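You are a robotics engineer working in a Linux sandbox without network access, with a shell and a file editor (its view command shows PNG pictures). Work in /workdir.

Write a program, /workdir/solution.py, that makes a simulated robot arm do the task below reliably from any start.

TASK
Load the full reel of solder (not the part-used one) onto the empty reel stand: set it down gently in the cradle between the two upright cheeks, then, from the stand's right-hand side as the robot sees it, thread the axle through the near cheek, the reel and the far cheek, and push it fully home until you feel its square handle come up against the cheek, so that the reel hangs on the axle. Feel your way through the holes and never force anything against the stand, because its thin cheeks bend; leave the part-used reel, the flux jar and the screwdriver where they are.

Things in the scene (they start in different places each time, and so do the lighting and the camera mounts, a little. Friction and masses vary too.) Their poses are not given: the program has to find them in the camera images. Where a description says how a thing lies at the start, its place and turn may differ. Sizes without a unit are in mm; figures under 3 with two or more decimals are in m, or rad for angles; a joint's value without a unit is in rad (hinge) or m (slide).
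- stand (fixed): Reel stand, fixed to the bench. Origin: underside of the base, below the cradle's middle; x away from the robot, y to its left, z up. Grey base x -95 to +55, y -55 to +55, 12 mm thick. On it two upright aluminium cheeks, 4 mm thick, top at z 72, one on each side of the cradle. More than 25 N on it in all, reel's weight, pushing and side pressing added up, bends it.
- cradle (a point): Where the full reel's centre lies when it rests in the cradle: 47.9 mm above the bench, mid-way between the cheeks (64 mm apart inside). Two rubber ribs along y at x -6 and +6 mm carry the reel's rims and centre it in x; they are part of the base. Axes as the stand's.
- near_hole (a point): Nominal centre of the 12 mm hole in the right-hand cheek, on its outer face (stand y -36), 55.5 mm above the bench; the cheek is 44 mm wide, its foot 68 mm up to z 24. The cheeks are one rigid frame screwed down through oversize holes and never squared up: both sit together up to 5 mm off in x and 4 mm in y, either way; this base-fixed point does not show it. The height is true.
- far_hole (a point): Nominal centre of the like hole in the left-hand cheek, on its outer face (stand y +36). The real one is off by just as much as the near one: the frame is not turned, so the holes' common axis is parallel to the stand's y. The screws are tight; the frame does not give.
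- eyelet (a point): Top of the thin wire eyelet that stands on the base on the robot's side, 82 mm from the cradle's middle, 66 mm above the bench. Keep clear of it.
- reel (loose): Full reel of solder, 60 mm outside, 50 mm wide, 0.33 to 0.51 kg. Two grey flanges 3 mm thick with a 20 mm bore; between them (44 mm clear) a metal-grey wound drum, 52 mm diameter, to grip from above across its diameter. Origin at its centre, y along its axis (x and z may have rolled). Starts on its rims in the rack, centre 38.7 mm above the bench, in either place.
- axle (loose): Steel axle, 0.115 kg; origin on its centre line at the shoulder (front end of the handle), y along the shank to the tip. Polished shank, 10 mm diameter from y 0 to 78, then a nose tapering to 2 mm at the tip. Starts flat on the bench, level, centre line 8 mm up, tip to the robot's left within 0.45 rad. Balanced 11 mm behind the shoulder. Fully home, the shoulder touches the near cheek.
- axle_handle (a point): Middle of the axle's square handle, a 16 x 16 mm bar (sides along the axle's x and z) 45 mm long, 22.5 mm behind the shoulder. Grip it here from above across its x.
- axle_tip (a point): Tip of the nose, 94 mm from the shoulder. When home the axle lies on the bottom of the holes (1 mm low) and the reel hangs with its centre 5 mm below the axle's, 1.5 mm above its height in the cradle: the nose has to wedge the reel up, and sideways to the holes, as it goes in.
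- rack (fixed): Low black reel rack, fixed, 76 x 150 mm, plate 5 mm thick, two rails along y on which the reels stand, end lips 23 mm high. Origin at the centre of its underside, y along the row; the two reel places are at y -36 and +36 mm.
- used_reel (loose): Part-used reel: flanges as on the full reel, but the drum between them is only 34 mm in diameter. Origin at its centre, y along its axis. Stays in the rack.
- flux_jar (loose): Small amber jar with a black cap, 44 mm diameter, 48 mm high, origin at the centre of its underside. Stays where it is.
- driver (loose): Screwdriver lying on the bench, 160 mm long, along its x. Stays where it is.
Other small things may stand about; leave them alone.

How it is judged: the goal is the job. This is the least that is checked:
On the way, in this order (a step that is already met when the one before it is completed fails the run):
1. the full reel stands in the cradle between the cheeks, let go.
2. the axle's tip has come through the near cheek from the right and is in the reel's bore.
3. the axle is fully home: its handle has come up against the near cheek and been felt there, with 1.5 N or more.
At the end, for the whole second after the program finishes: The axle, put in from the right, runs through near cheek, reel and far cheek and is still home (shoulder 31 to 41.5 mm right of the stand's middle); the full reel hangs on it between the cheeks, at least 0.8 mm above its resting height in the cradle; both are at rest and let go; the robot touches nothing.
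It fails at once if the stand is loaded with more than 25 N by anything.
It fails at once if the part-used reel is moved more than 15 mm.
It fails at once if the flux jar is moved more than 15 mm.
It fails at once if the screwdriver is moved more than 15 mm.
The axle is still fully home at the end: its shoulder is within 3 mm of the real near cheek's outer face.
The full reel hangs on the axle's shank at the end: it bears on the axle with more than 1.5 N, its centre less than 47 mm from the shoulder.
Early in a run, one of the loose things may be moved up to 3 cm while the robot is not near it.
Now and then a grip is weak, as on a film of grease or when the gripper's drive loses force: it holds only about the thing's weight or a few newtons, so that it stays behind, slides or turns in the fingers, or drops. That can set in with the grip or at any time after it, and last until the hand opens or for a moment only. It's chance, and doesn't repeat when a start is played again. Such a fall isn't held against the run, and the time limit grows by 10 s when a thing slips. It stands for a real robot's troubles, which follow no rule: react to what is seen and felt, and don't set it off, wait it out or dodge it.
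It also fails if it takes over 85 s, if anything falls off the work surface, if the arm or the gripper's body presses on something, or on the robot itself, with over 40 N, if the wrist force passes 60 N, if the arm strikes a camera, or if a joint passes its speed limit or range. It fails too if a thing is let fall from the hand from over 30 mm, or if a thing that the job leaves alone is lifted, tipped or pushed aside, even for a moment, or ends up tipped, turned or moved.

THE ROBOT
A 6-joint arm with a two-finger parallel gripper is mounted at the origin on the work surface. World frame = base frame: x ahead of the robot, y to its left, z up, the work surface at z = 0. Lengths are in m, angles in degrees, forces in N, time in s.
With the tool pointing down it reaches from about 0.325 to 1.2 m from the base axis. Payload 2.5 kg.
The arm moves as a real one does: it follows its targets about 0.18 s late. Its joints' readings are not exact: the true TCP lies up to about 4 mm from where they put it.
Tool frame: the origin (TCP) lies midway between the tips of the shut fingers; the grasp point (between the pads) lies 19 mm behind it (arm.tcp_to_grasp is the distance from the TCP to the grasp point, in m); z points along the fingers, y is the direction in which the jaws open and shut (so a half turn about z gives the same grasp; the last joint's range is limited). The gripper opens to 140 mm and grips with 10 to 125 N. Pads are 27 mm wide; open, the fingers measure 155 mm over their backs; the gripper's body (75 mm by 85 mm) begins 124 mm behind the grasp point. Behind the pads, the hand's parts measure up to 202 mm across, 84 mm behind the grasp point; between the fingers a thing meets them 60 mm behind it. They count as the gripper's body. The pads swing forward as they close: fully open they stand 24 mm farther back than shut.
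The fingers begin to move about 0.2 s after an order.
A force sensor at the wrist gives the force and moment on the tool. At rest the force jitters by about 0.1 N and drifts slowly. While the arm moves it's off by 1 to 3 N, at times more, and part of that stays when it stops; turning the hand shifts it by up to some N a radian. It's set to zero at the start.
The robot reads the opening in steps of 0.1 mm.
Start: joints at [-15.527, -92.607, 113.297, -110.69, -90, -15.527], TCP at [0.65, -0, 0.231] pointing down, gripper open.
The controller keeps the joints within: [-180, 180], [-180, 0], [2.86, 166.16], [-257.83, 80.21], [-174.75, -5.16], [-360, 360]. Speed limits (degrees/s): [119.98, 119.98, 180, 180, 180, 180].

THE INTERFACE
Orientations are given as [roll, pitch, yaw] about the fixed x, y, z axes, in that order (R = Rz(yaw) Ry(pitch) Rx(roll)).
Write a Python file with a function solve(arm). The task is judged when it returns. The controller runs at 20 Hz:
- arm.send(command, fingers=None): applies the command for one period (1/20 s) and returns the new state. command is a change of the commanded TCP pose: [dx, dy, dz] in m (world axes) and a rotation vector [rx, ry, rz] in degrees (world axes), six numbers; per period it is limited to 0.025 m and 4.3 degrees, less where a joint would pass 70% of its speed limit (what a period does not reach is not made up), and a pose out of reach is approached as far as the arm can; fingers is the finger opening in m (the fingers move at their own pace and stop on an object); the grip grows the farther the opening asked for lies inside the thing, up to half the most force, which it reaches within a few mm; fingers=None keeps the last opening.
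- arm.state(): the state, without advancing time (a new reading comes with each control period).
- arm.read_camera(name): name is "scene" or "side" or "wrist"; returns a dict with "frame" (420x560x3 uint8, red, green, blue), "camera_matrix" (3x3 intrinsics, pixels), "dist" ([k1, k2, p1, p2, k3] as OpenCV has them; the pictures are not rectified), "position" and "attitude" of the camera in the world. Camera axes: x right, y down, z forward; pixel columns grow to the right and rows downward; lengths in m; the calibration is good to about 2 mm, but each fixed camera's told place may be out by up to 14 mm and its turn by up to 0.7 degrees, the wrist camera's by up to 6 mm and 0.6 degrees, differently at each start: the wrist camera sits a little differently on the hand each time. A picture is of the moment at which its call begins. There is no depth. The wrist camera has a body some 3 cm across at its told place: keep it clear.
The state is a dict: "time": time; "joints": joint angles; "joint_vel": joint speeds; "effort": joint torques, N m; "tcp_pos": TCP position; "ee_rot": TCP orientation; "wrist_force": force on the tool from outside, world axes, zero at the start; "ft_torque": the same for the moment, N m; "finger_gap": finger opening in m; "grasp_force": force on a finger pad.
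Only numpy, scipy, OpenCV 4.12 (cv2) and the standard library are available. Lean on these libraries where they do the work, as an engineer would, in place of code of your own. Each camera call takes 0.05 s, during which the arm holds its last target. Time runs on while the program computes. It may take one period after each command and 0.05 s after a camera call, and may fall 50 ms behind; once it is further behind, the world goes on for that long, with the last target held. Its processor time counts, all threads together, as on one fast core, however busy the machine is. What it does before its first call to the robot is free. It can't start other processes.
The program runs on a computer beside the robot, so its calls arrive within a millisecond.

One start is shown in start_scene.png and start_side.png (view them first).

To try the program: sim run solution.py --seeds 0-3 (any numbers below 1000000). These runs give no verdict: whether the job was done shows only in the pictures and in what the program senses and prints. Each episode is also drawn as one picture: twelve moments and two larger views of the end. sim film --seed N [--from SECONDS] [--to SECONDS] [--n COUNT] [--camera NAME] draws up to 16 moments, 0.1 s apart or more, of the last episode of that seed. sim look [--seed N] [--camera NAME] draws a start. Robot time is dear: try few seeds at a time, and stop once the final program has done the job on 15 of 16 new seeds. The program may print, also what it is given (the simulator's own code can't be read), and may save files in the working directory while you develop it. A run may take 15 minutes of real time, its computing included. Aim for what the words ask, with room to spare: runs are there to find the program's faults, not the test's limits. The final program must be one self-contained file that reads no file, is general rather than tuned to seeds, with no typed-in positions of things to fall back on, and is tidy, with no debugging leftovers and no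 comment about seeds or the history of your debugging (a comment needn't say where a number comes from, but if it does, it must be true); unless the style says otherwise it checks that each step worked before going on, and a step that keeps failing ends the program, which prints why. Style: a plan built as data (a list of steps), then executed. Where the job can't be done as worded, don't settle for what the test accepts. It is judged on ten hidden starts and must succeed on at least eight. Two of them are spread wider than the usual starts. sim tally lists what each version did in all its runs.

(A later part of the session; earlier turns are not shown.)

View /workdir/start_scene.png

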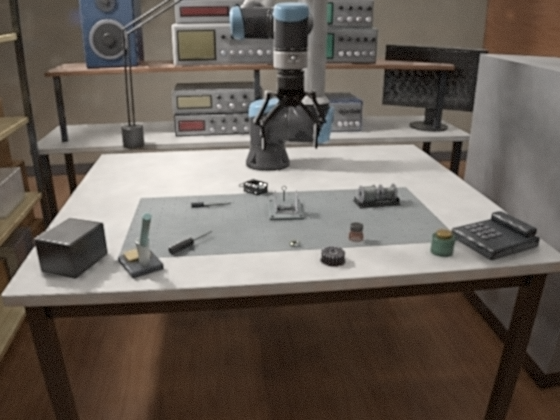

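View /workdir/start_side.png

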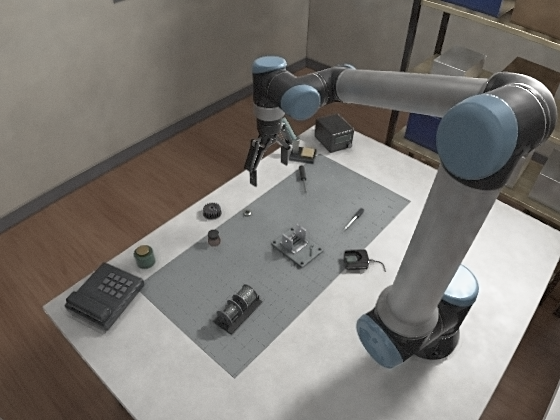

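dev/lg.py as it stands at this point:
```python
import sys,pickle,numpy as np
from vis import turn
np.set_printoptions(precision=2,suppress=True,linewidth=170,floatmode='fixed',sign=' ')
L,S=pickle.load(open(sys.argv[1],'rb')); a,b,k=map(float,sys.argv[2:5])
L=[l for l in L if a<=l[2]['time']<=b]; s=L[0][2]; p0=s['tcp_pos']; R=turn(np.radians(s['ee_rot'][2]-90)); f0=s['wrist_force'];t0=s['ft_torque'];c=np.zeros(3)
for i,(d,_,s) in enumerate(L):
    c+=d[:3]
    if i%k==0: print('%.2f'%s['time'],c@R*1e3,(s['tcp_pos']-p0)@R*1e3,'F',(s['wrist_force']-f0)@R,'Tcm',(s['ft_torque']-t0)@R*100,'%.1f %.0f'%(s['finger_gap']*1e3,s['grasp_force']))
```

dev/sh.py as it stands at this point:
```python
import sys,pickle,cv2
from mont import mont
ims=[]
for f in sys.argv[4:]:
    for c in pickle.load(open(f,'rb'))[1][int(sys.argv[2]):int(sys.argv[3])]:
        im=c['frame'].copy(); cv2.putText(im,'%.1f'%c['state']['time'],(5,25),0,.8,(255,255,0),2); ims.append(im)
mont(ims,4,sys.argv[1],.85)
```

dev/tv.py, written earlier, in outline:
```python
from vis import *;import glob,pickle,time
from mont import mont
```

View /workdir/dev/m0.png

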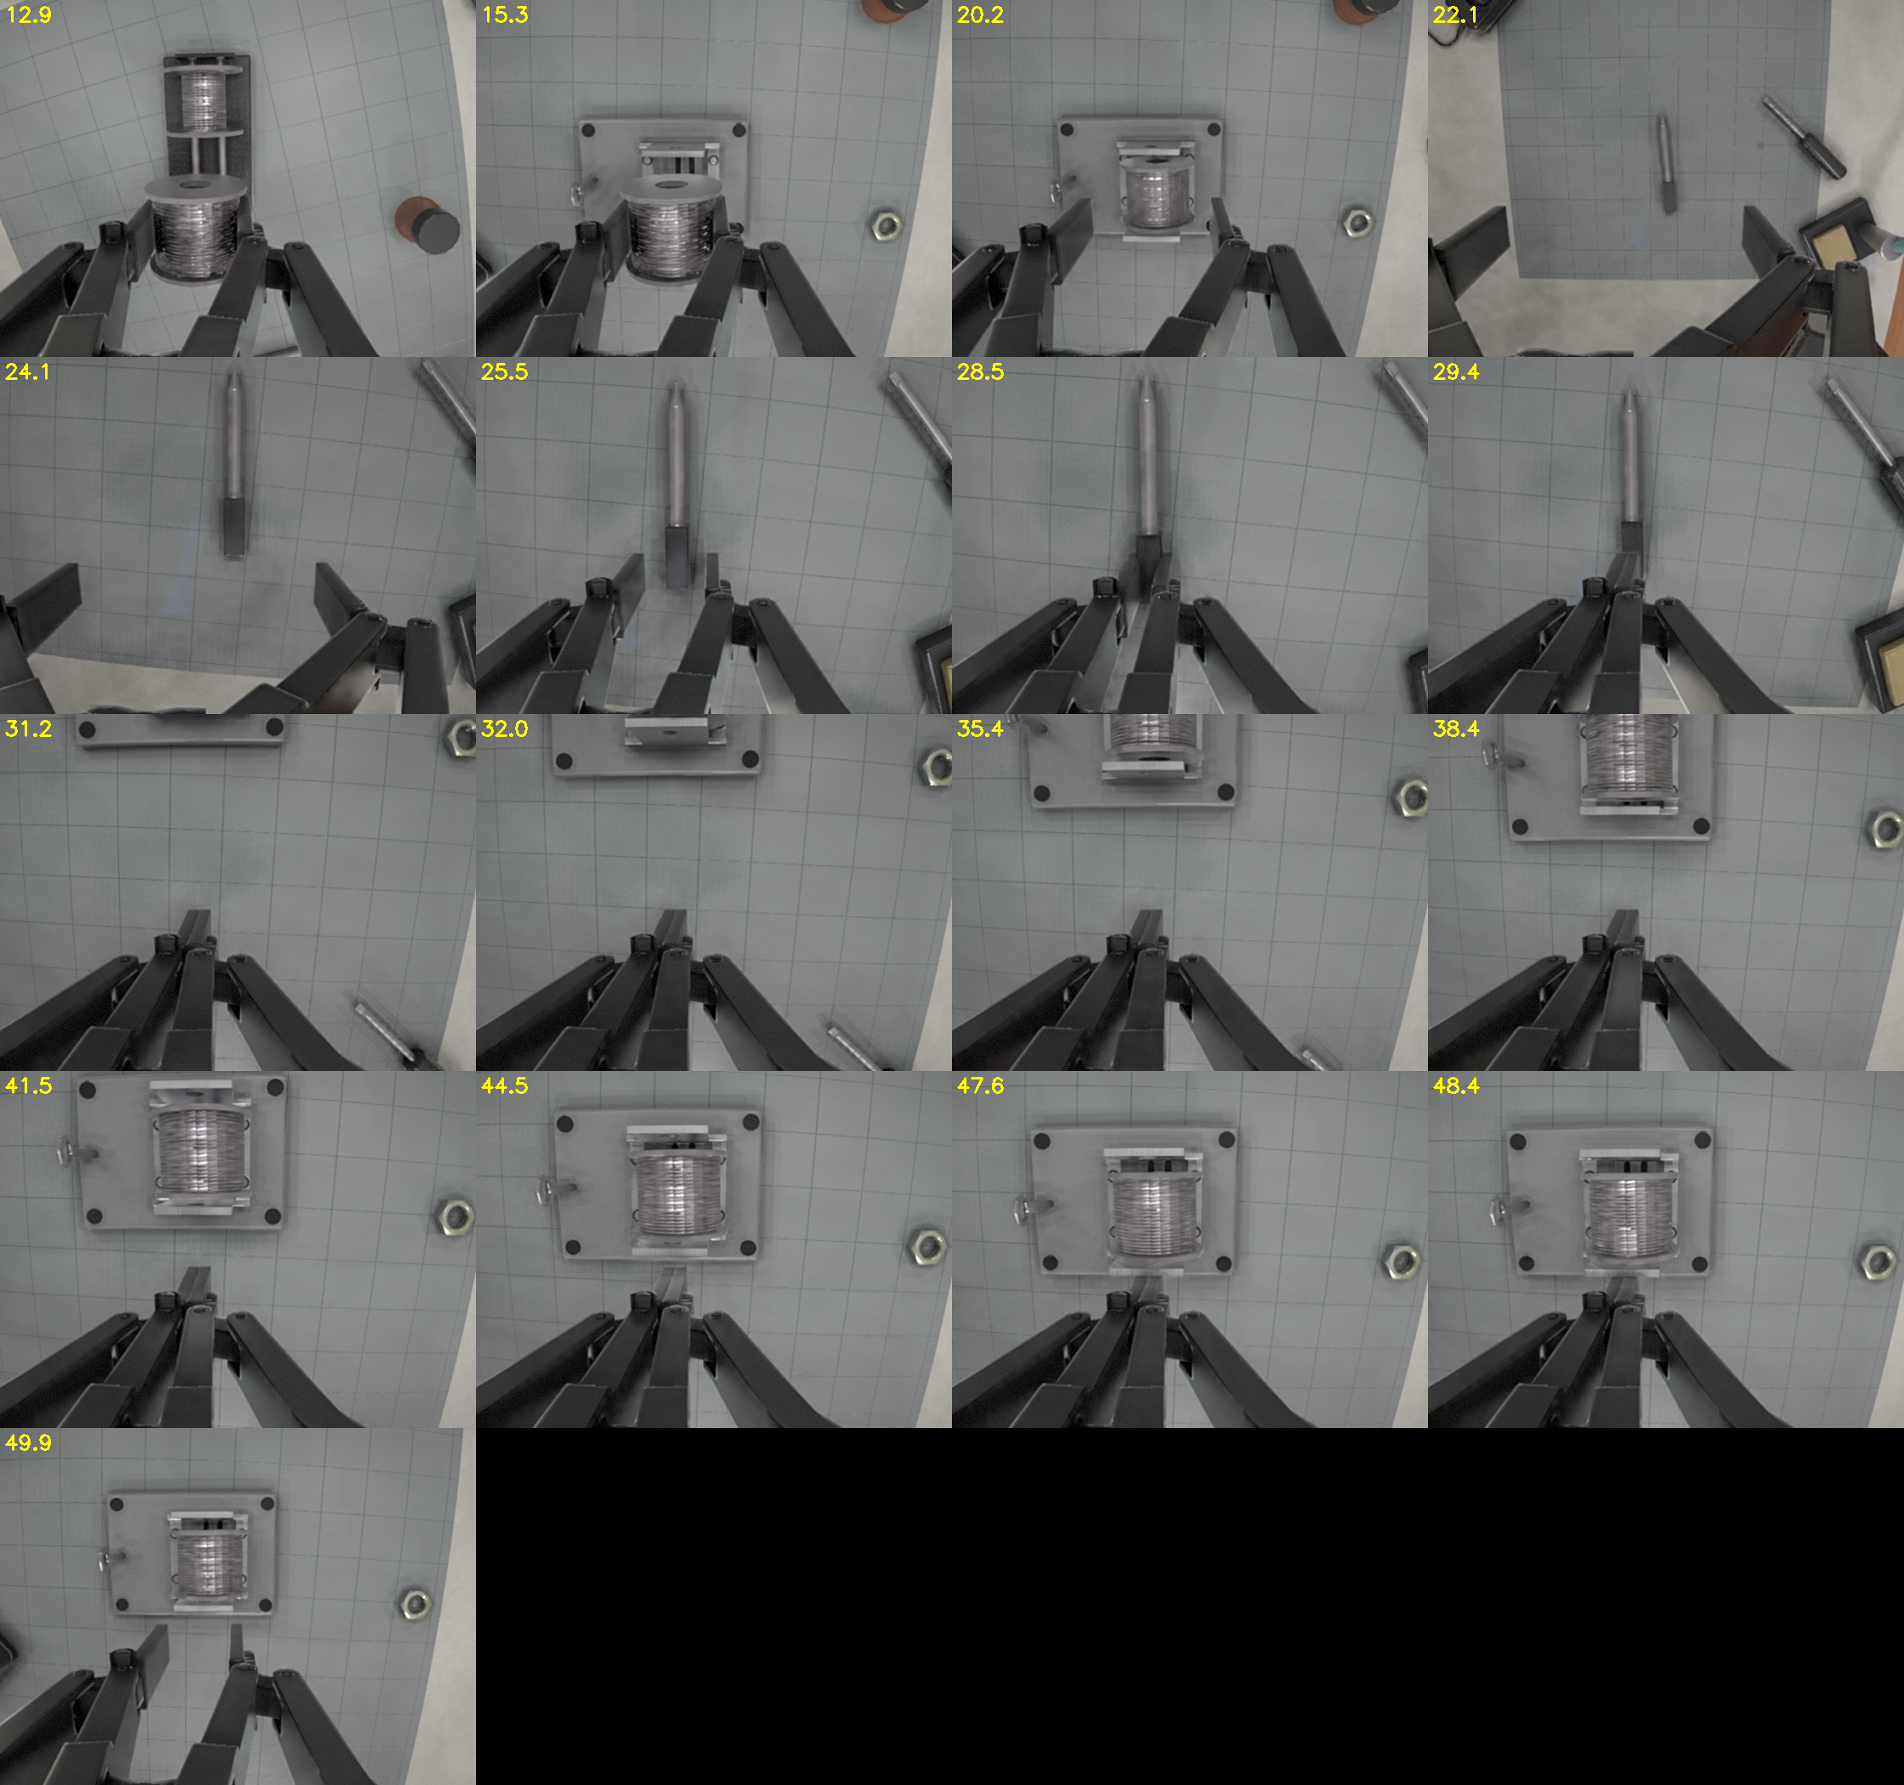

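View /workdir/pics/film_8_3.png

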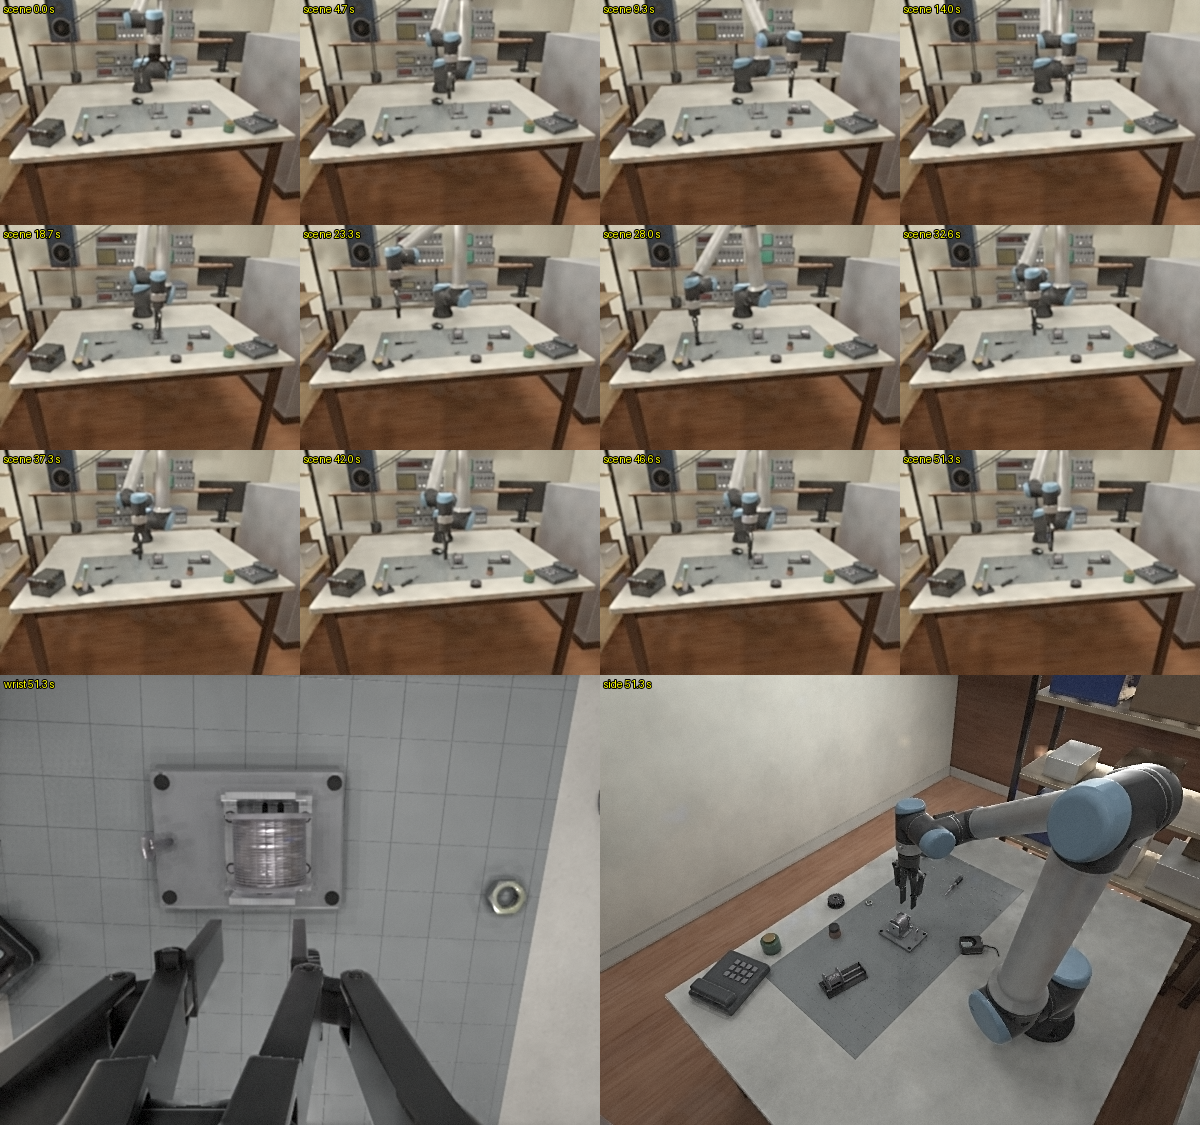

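```bash
cd /workdir/dev; python3 lg.py data/r_16888573.pkl 28.2 29.4 1; echo; python3 lg.py data/r_16888543.pkl 28.2 32.7 3; echo;  python3 lg.py data/r_16888543.pkl 10.6 18 4; python3 sh.py m1.png 7 99 data/r_16888543.pkl
```

View /workdir/dev/m1.png

```text
28.24 [ 0.00  0.00  0.00] [ 0.00  0.00  0.00] F [ 0.00  0.00  0.00] Tcm [ 0.00  0.00  0.00] 40.0 0
28.29 [ 0.00  0.00  0.00] [ 0.00 -0.02  0.03] F [ 0.20 -0.16  0.25] Tcm [ 1.20 -0.60  0.15] 30.1 0
28.34 [ 0.00  0.00  0.00] [-0.01  0.00  0.02] F [-0.15  0.03  0.09] Tcm [ 0.17 -1.20 -0.69] 17.6 0
28.39 [ 0.00  0.00  0.00] [ 0.27 -0.31  0.39] F [ 0.36 -0.48  4.06] Tcm [ -6.75 -20.03  -0.31] 12.4 63
28.44 [ 0.00  0.00  0.00] [ 0.24 -0.29  0.35] F [ 0.68 -0.20  3.58] Tcm [ -3.01 -17.65  -0.40] 12.4 63
28.49 [ 0.00  0.00  0.00] [ 0.23 -0.28  0.34] F [ 0.66 -0.11  3.50] Tcm [  0.62 -17.12  -0.44] 12.4 63
28.54 [ 0.00  0.00  0.00] [ 0.25 -0.29  0.35] F [ 0.94 -0.24  3.42] Tcm [ -3.39 -22.26  -1.14] 12.4 63
28.64 [ 0.00  0.00  1.63] [ 0.09 -0.11  0.18] F [ 0.22 -0.07 -0.03] Tcm [-2.79 -4.94 -0.99] 15.4 11
28.69 [ 0.00  0.00  5.99] [-0.05  0.06  0.29] F [ 0.14  0.15 -0.78] Tcm [-1.44 -5.52 -1.04] 15.6 6
28.74 [  0.00   0.00  12.31] [-0.12  0.15  1.25] F [ 0.21 -0.05 -1.46] Tcm [ 1.15 -6.19 -1.05] 15.6 6
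28.79 [  0.00   0.00  19.81] [-0.20  0.23  3.50] F [ 0.34  0.07 -1.07] Tcm [ 0.50 -3.04 -0.49] 15.6 5
28.84 [  0.00   0.00  27.69] [-0.21  0.25  7.27] F [ 0.14  0.04 -1.75] Tcm [ 0.69 -6.35 -0.41] 15.6 5
28.89 [  0.00   0.00  35.19] [-0.18  0.19 12.41] F [ 0.14  0.59 -1.27] Tcm [ 0.29  3.78 -0.84] 15.6 4
28.94 [  0.00   0.00  41.51] [-0.12  0.11 18.51] F [-0.00 -0.38 -0.96] Tcm [-0.63 -0.50 -1.06] 9.8 0
28.99 [  0.00   0.00  45.87] [ 0.00 -0.02 25.07] F [ 0.53 -0.10  0.32] Tcm [ 0.56 -1.19 -0.86] 0.4 0
29.04 [  0.00   0.00  47.50] [ 0.11 -0.15 31.40] F [ 0.24 -0.00  0.86] Tcm [ 0.93 -1.03 -0.39] 0.0 0
29.09 [  0.00   0.00  47.50] [ 0.20 -0.25 36.83] F [ 0.24 -0.24  1.20] Tcm [-0.51 -0.72  0.03] 0.0 0
29.14 [  0.00   0.00  47.50] [ 0.26 -0.32 40.87] F [ 0.33  0.32  0.94] Tcm [-0.45 -1.48  0.35] 0.0 0
29.19 [  0.00   0.00  47.50] [ 0.24 -0.29 43.53] F [-0.10  0.33  0.34] Tcm [ 1.31 -2.10 -0.27] 0.0 0
29.24 [  0.00   0.00  47.50] [ 0.19 -0.23 45.17] F [ 0.11  0.21  0.48] Tcm [ 0.71 -0.20  0.50] 0.0 0
29.29 [  0.00   0.00  47.50] [ 0.13 -0.16 46.14] F [-0.20  0.01  0.20] Tcm [ 0.51  0.50 -0.60] 0.0 0
29.34 [  0.00   0.00  47.50] [ 0.09 -0.10 46.72] F [ 0.14 -0.33  0.48] Tcm [ 0.88  0.25 -0.03] 0.0 0
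29.39 [  0.00   0.00  47.50] [ 0.06 -0.05 47.05] F [-0.15  0.09  0.40] Tcm [ 0.90 -0.02 -0.69] 0.0 0

28.20 [ 0.00  0.00  0.00] [ 0.00  0.00  0.00] F [ 0.00  0.00  0.00] Tcm [ 0.00  0.00  0.00] 40.0 0
28.35 [ 0.00  0.00  0.00] [ 0.21 -0.39  0.41] F [ 0.72 -0.10  5.17] Tcm [ -5.25 -28.38  -0.25] 12.4 63
28.50 [ 0.00  0.00  0.00] [ 0.20 -0.37  0.38] F [ 1.00 -0.16  4.39] Tcm [ -1.67 -19.50   0.53] 12.4 63
28.70 [  0.00   0.00  12.31] [-0.09  0.15  1.28] F [ 0.17  0.11 -1.87] Tcm [-1.42 -1.14  0.95] 12.4 63
28.85 [  0.00   0.00  35.19] [-0.17  0.29 12.35] F [ 0.49  0.29 -2.60] Tcm [-2.21  0.18  0.39] 12.4 63
29.00 [  0.00   0.00  47.50] [ 0.03 -0.09 31.30] F [ 0.86  0.62 -1.10] Tcm [-1.44 -2.49  0.81] 12.4 63
29.15 [  0.00   0.00  47.50] [ 0.13 -0.24 43.42] F [ 0.49  0.87 -0.88] Tcm [-2.65 -1.04 -0.35] 12.4 63
29.30 [  0.00   0.00  47.50] [ 0.02 -0.03 46.61] F [ 0.19 -0.35 -1.18] Tcm [-2.06 -0.82 -0.69] 12.4 63
29.45 [  0.00   0.00  47.50] [-0.03  0.06 47.27] F [ 0.48  0.22 -1.36] Tcm [-0.65 -0.52 -0.31] 12.4 63
29.65 [  4.01   4.61  47.50] [  0.35   0.53  47.42] F [ 0.05  0.18 -1.77] Tcm [-8.23  5.44  0.47] 12.4 63
29.80 [ 15.05  17.27  47.50] [  4.45   5.18  47.43] F [ 0.46 -0.82 -1.36] Tcm [-11.54   6.37   0.21] 12.4 63
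29.95 [ 31.60  36.27  47.50] [ 14.52  16.61  47.45] F [-0.18 -0.40 -1.05] Tcm [-9.29  6.65 -0.21] 12.4 63
30.10 [ 52.16  59.87  47.50] [ 30.08  34.30  47.43] F [-0.81 -0.23 -0.91] Tcm [-8.56  4.10  0.15] 12.4 63
30.25 [ 75.23  86.35  47.50] [ 49.83  56.77  47.44] F [ 0.04  0.43 -1.57] Tcm [-6.10  2.34  0.27] 12.4 63
30.40 [  99.30  113.98   47.50] [ 72.29  82.38  47.45] F [ 0.12  0.40 -1.93] Tcm [-4.02  0.64  0.75] 12.4 63
30.55 [ 122.87  141.04   47.50] [  95.93  109.45   47.45] F [-0.48  0.15 -1.51] Tcm [-1.46 -2.55  0.16] 12.4 63
30.70 [ 144.43  165.79   47.50] [ 119.24  136.25   47.44] F [-0.16  0.93 -1.11] Tcm [ 1.47 -2.17  1.69] 12.4 63
30.85 [ 162.49  186.52   47.50] [ 140.75  161.05   47.45] F [ 0.03  0.86 -0.98] Tcm [ 2.85 -4.74  0.16] 12.4 63
31.00 [ 175.53  201.48   47.50] [ 158.96  182.15   47.44] F [ 0.03  0.82 -1.86] Tcm [ 5.40 -6.64  0.58] 12.4 63
31.15 [ 182.05  208.97   47.50] [ 172.38  197.79   47.43] F [ 1.11  1.27 -0.87] Tcm [ 8.95 -8.02 -0.30] 12.4 63
31.30 [ 182.51  209.50   47.50] [ 179.63  206.30   47.43] F [ 0.45  0.57 -0.96] Tcm [ 6.64 -6.64 -0.45] 12.4 63
31.45 [ 182.51  209.50   47.50] [ 181.81  208.87   47.43] F [-0.18  0.44 -1.21] Tcm [-0.07 -1.51  0.07] 12.4 63
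31.60 [ 182.51  209.50   47.50] [ 182.29  209.43   47.42] F [ 0.14  0.11 -1.16] Tcm [-1.69 -0.49  0.72] 12.4 63
31.80 [ 185.93  217.46   47.30] [ 182.81  210.44   47.40] F [-0.42 -0.54 -1.89] Tcm [-11.13   3.57   0.59] 12.4 63
31.95 [ 190.71  228.60   47.03] [ 185.82  217.33   47.25] F [ 0.32 -0.35 -1.26] Tcm [-3.99  0.27  0.31] 12.4 63
32.10 [ 191.19  229.72   47.00] [ 189.40  225.80   47.03] F [ 0.20  0.32 -1.40] Tcm [ 6.09 -3.32  0.04] 12.4 63
32.25 [ 191.19  229.72   47.00] [ 190.71  228.91   46.94] F [ 0.04  0.12 -1.44] Tcm [ 1.46 -0.19 -0.20] 12.4 63
32.40 [ 191.19  229.72   47.00] [ 191.02  229.61   46.94] F [ 0.22  0.44 -1.64] Tcm [ 0.55 -1.19 -0.49] 12.4 63
32.60 [ 191.19  229.72   47.00] [ 191.09  229.77   46.92] F [-0.16  0.22 -1.38] Tcm [ 0.00 -0.71  0.34] 12.4 63

10.62 [ 0.00  0.00  0.00] [ 0.00  0.00  0.00] F [ 0.00  0.00  0.00] Tcm [ 0.00  0.00  0.00] 80.0 0
10.82 [ 0.00  0.00  0.00] [ 0.13  0.04 -2.36] F [ 0.09 -0.23  0.39] Tcm [-1.26  0.47  0.24] 80.0 0
11.02 [ 0.00  0.00  0.00] [ 0.17  0.04 -2.64] F [ 0.24  0.04  0.44] Tcm [-1.04  1.25 -0.36] 80.0 0
11.22 [ 0.00  0.00  0.00] [ 0.48  0.10 -2.38] F [ 3.39  1.46  6.72] Tcm [ 44.62 -68.60  -0.87] 49.1 63
11.42 [ 0.00  0.00  1.35] [ 0.59  0.13 -2.24] F [-1.02  0.13  5.69] Tcm [-1.24 15.26 -0.04] 49.1 63
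11.62 [  0.00   0.00  26.50] [-0.50 -0.09  3.40] F [-0.25  0.04 -5.58] Tcm [ 0.07  0.39  0.86] 49.1 63
11.82 [  0.00   0.00  62.17] [-0.17 -0.03 29.76] F [ 0.42 -0.49 -4.48] Tcm [-0.48 -0.88  0.31] 49.1 63
12.02 [  0.00   0.00  80.30] [  0.23   0.06  61.13] F [ 0.17 -0.60 -2.35] Tcm [-0.66 -0.77  0.01] 49.1 63
12.22 [  0.00   0.00  80.30] [  0.11   0.06  74.93] F [ 0.20  0.21 -3.53] Tcm [ 0.83 -0.51  1.97] 49.1 63
12.42 [  0.00   0.00  80.30] [-0.10  0.01 76.96] F [ 0.07 -0.04 -3.87] Tcm [ 0.06 -1.30  0.89] 49.1 63
12.62 [  0.00   0.00  80.30] [-0.19 -0.02 77.18] F [ 0.37  0.07 -3.83] Tcm [-0.30 -0.23  0.48] 49.1 63
12.82 [  0.00   0.00  80.30] [-0.19 -0.02 77.21] F [ 0.40  0.15 -3.84] Tcm [ 0.20 -0.12 -0.52] 49.1 63
13.02 [  0.00   0.00  80.30] [-0.20 -0.02 77.21] F [ 0.16  0.33 -3.85] Tcm [ 0.49 -1.72  0.16] 49.1 63
13.27 [  2.01 -13.82  80.30] [ 0.14 -2.32 77.21] F [-0.10  1.26 -3.34] Tcm [ 19.45   2.13   1.01] 49.1 63
13.47 [  7.27 -50.08  80.30] [  2.89 -20.67  77.21] F [ 0.31  0.79 -3.68] Tcm [ 19.61   2.61   1.17] 49.1 63
13.67 [  14.65 -100.98   80.30] [  8.64 -58.44  77.24] F [-0.54  1.44 -3.26] Tcm [ 12.53   0.55   1.15] 49.1 63
13.87 [  23.02 -158.71   80.30] [  16.31 -109.52   77.24] F [ 0.11  0.09 -5.01] Tcm [ 5.23  1.95 -0.17] 49.1 63
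14.07 [  31.26 -215.46   80.30] [  24.70 -166.35   77.25] F [ 1.37  0.88 -4.48] Tcm [-3.31 -1.41 -0.13] 49.1 63
14.27 [  38.21 -263.43   80.30] [  32.60 -221.16   77.24] F [ 0.18 -0.71 -3.98] Tcm [-10.60  -1.66   0.36] 49.1 63
14.47 [  42.77 -294.81   80.30] [  38.92 -266.22   77.23] F [-0.21 -2.41 -2.78] Tcm [-17.09  -2.87   0.42] 49.1 63
14.67 [  43.92 -302.77   80.30] [  42.65 -293.73   77.23] F [ 0.32 -0.99 -3.97] Tcm [-24.35  -3.78   1.22] 49.1 63
14.87 [  43.92 -302.77   80.30] [  43.60 -301.42   77.22] F [ 0.27 -0.44 -3.76] Tcm [-6.76 -0.85 -0.16] 49.1 63
15.07 [  43.92 -302.77   80.30] [  43.73 -302.48   77.22] F [ 0.11 -0.46 -3.97] Tcm [-2.40 -0.73  0.33] 49.1 63
15.27 [  43.92 -302.77   80.30] [  43.74 -302.59   77.22] F [-0.08 -0.30 -4.00] Tcm [-2.32 -0.93  0.33] 49.1 63
15.47 [  43.92 -302.77   80.30] [  43.73 -302.61   77.22] F [ 0.07 -0.26 -3.85] Tcm [-2.87 -0.11  0.55] 49.1 63
15.72 [  43.92 -302.77   79.85] [  43.74 -302.62   77.21] F [ 0.05 -0.46 -3.76] Tcm [-0.79 -0.08 -0.89] 49.1 63
15.92 [  43.92 -302.77   70.56] [  43.86 -302.64   74.98] F [ 0.25 -0.37 -3.61] Tcm [-2.71 -0.46 -0.62] 49.1 63
16.12 [  43.92 -302.77   53.50] [  43.90 -302.65   64.46] F [ 0.47 -0.14 -3.71] Tcm [-1.25 -0.19 -0.09] 49.1 63
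16.32 [  43.92 -302.77   34.32] [  43.87 -302.65   47.48] F [ 0.14 -0.66 -3.85] Tcm [-1.88  0.14 -0.33] 49.1 63
16.52 [  43.92 -302.77   18.67] [  43.78 -302.63   29.22] F [-0.06 -0.42 -4.05] Tcm [-1.77 -1.86  0.17] 49.1 63
16.72 [  43.92 -302.77   12.20] [  43.65 -302.60   15.26] F [ 0.15 -0.19 -4.68] Tcm [-2.31  1.46 -0.94] 49.1 63
16.92 [  43.92 -302.77   12.20] [  43.62 -302.59    9.99] F [ 0.08 -0.45 -4.05] Tcm [-2.87  0.93  0.01] 49.1 63
17.12 [  43.92 -302.77   12.20] [  43.70 -302.62    9.26] F [-0.60 -0.40 -3.60] Tcm [-0.89  0.44 -0.70] 49.1 63
17.32 [  43.92 -302.77   12.20] [  43.71 -302.62    9.16] F [-0.35 -0.31 -3.55] Tcm [-2.87  0.45 -0.65] 49.1 63
17.52 [  43.92 -302.77   12.20] [  43.72 -302.61    9.16] F [-0.23 -0.16 -3.58] Tcm [-2.53  1.02 -0.45] 49.1 63
17.72 [  43.92 -302.77   12.20] [  43.72 -302.61    9.15] F [-0.26 -0.21 -3.46] Tcm [-2.25  0.05 -0.52] 49.1 63
17.92 [  43.92 -302.77   12.20] [  43.72 -302.62    9.15] F [-0.06 -0.33 -3.55] Tcm [-2.41  0.21 -0.24] 49.1 63
```

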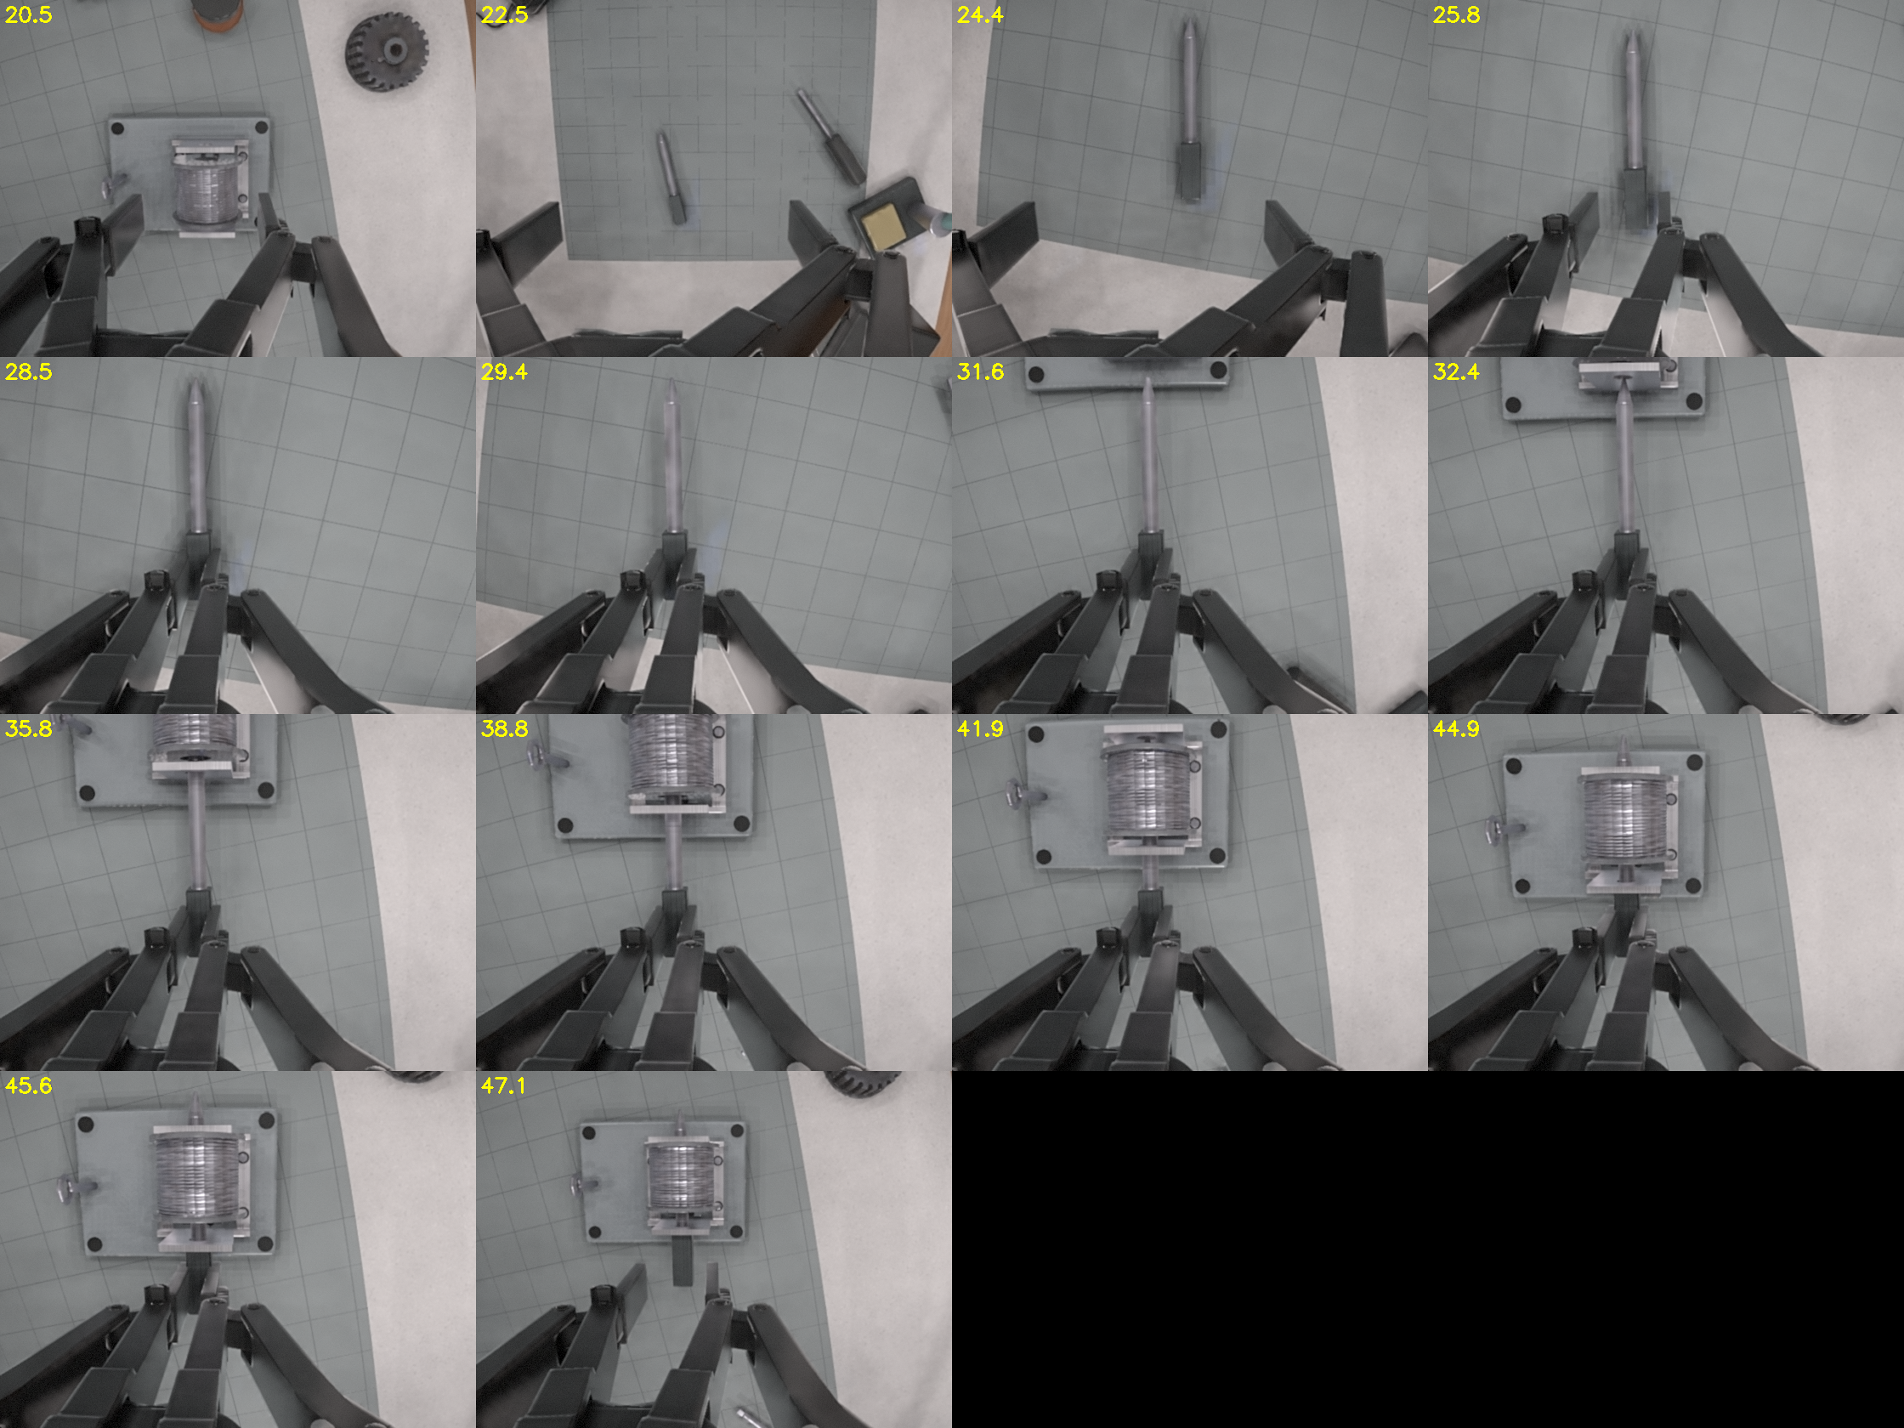

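```bash
cd /workdir/dev; python3 - <<'E'
from tv import *
ims=[]
for f,(a,b) in zip(sorted(glob.glob('data/e2_*')),[((671-420,385-315),(760-420,432-315)),((692-420,1018-945),(748-420,1098-945)),((705-420,1635-1575),(776-420,1707-1575))]):
    c=pickle.load(open(f,'rb'))[9]; v=View(c,c['state'],np.zeros(6))
    u=cv2.undistortPoints(np.array([a,b])[:,None]/.75,c['camera_matrix'],c['dist'],P=v.matrix)[:,0]
    P=v.on_plane(u,.01); d=P[0]-P[1]; pose=np.append(P.mean(0),np.arctan2(d[1],d[0]))
    X,Y=np.meshgrid(np.arange(-500,500)*.0002,np.arange(-150,150)*.0002)
    im=cv2.remap(v.grey,np.float32(v.project(to_world(pose,np.dstack([X,Y,0*X])))),None,cv2.INTER_CUBIC)
    im=cv2.cvtColor(np.uint8((im*1.5).clip(0,255)),8); im[::50,::5]=(255,255,0);im[::5,::50]=(255,255,0);ims.append(im)
mont(ims,1,'z4.png')
E
```

View /workdir/dev/z4.png

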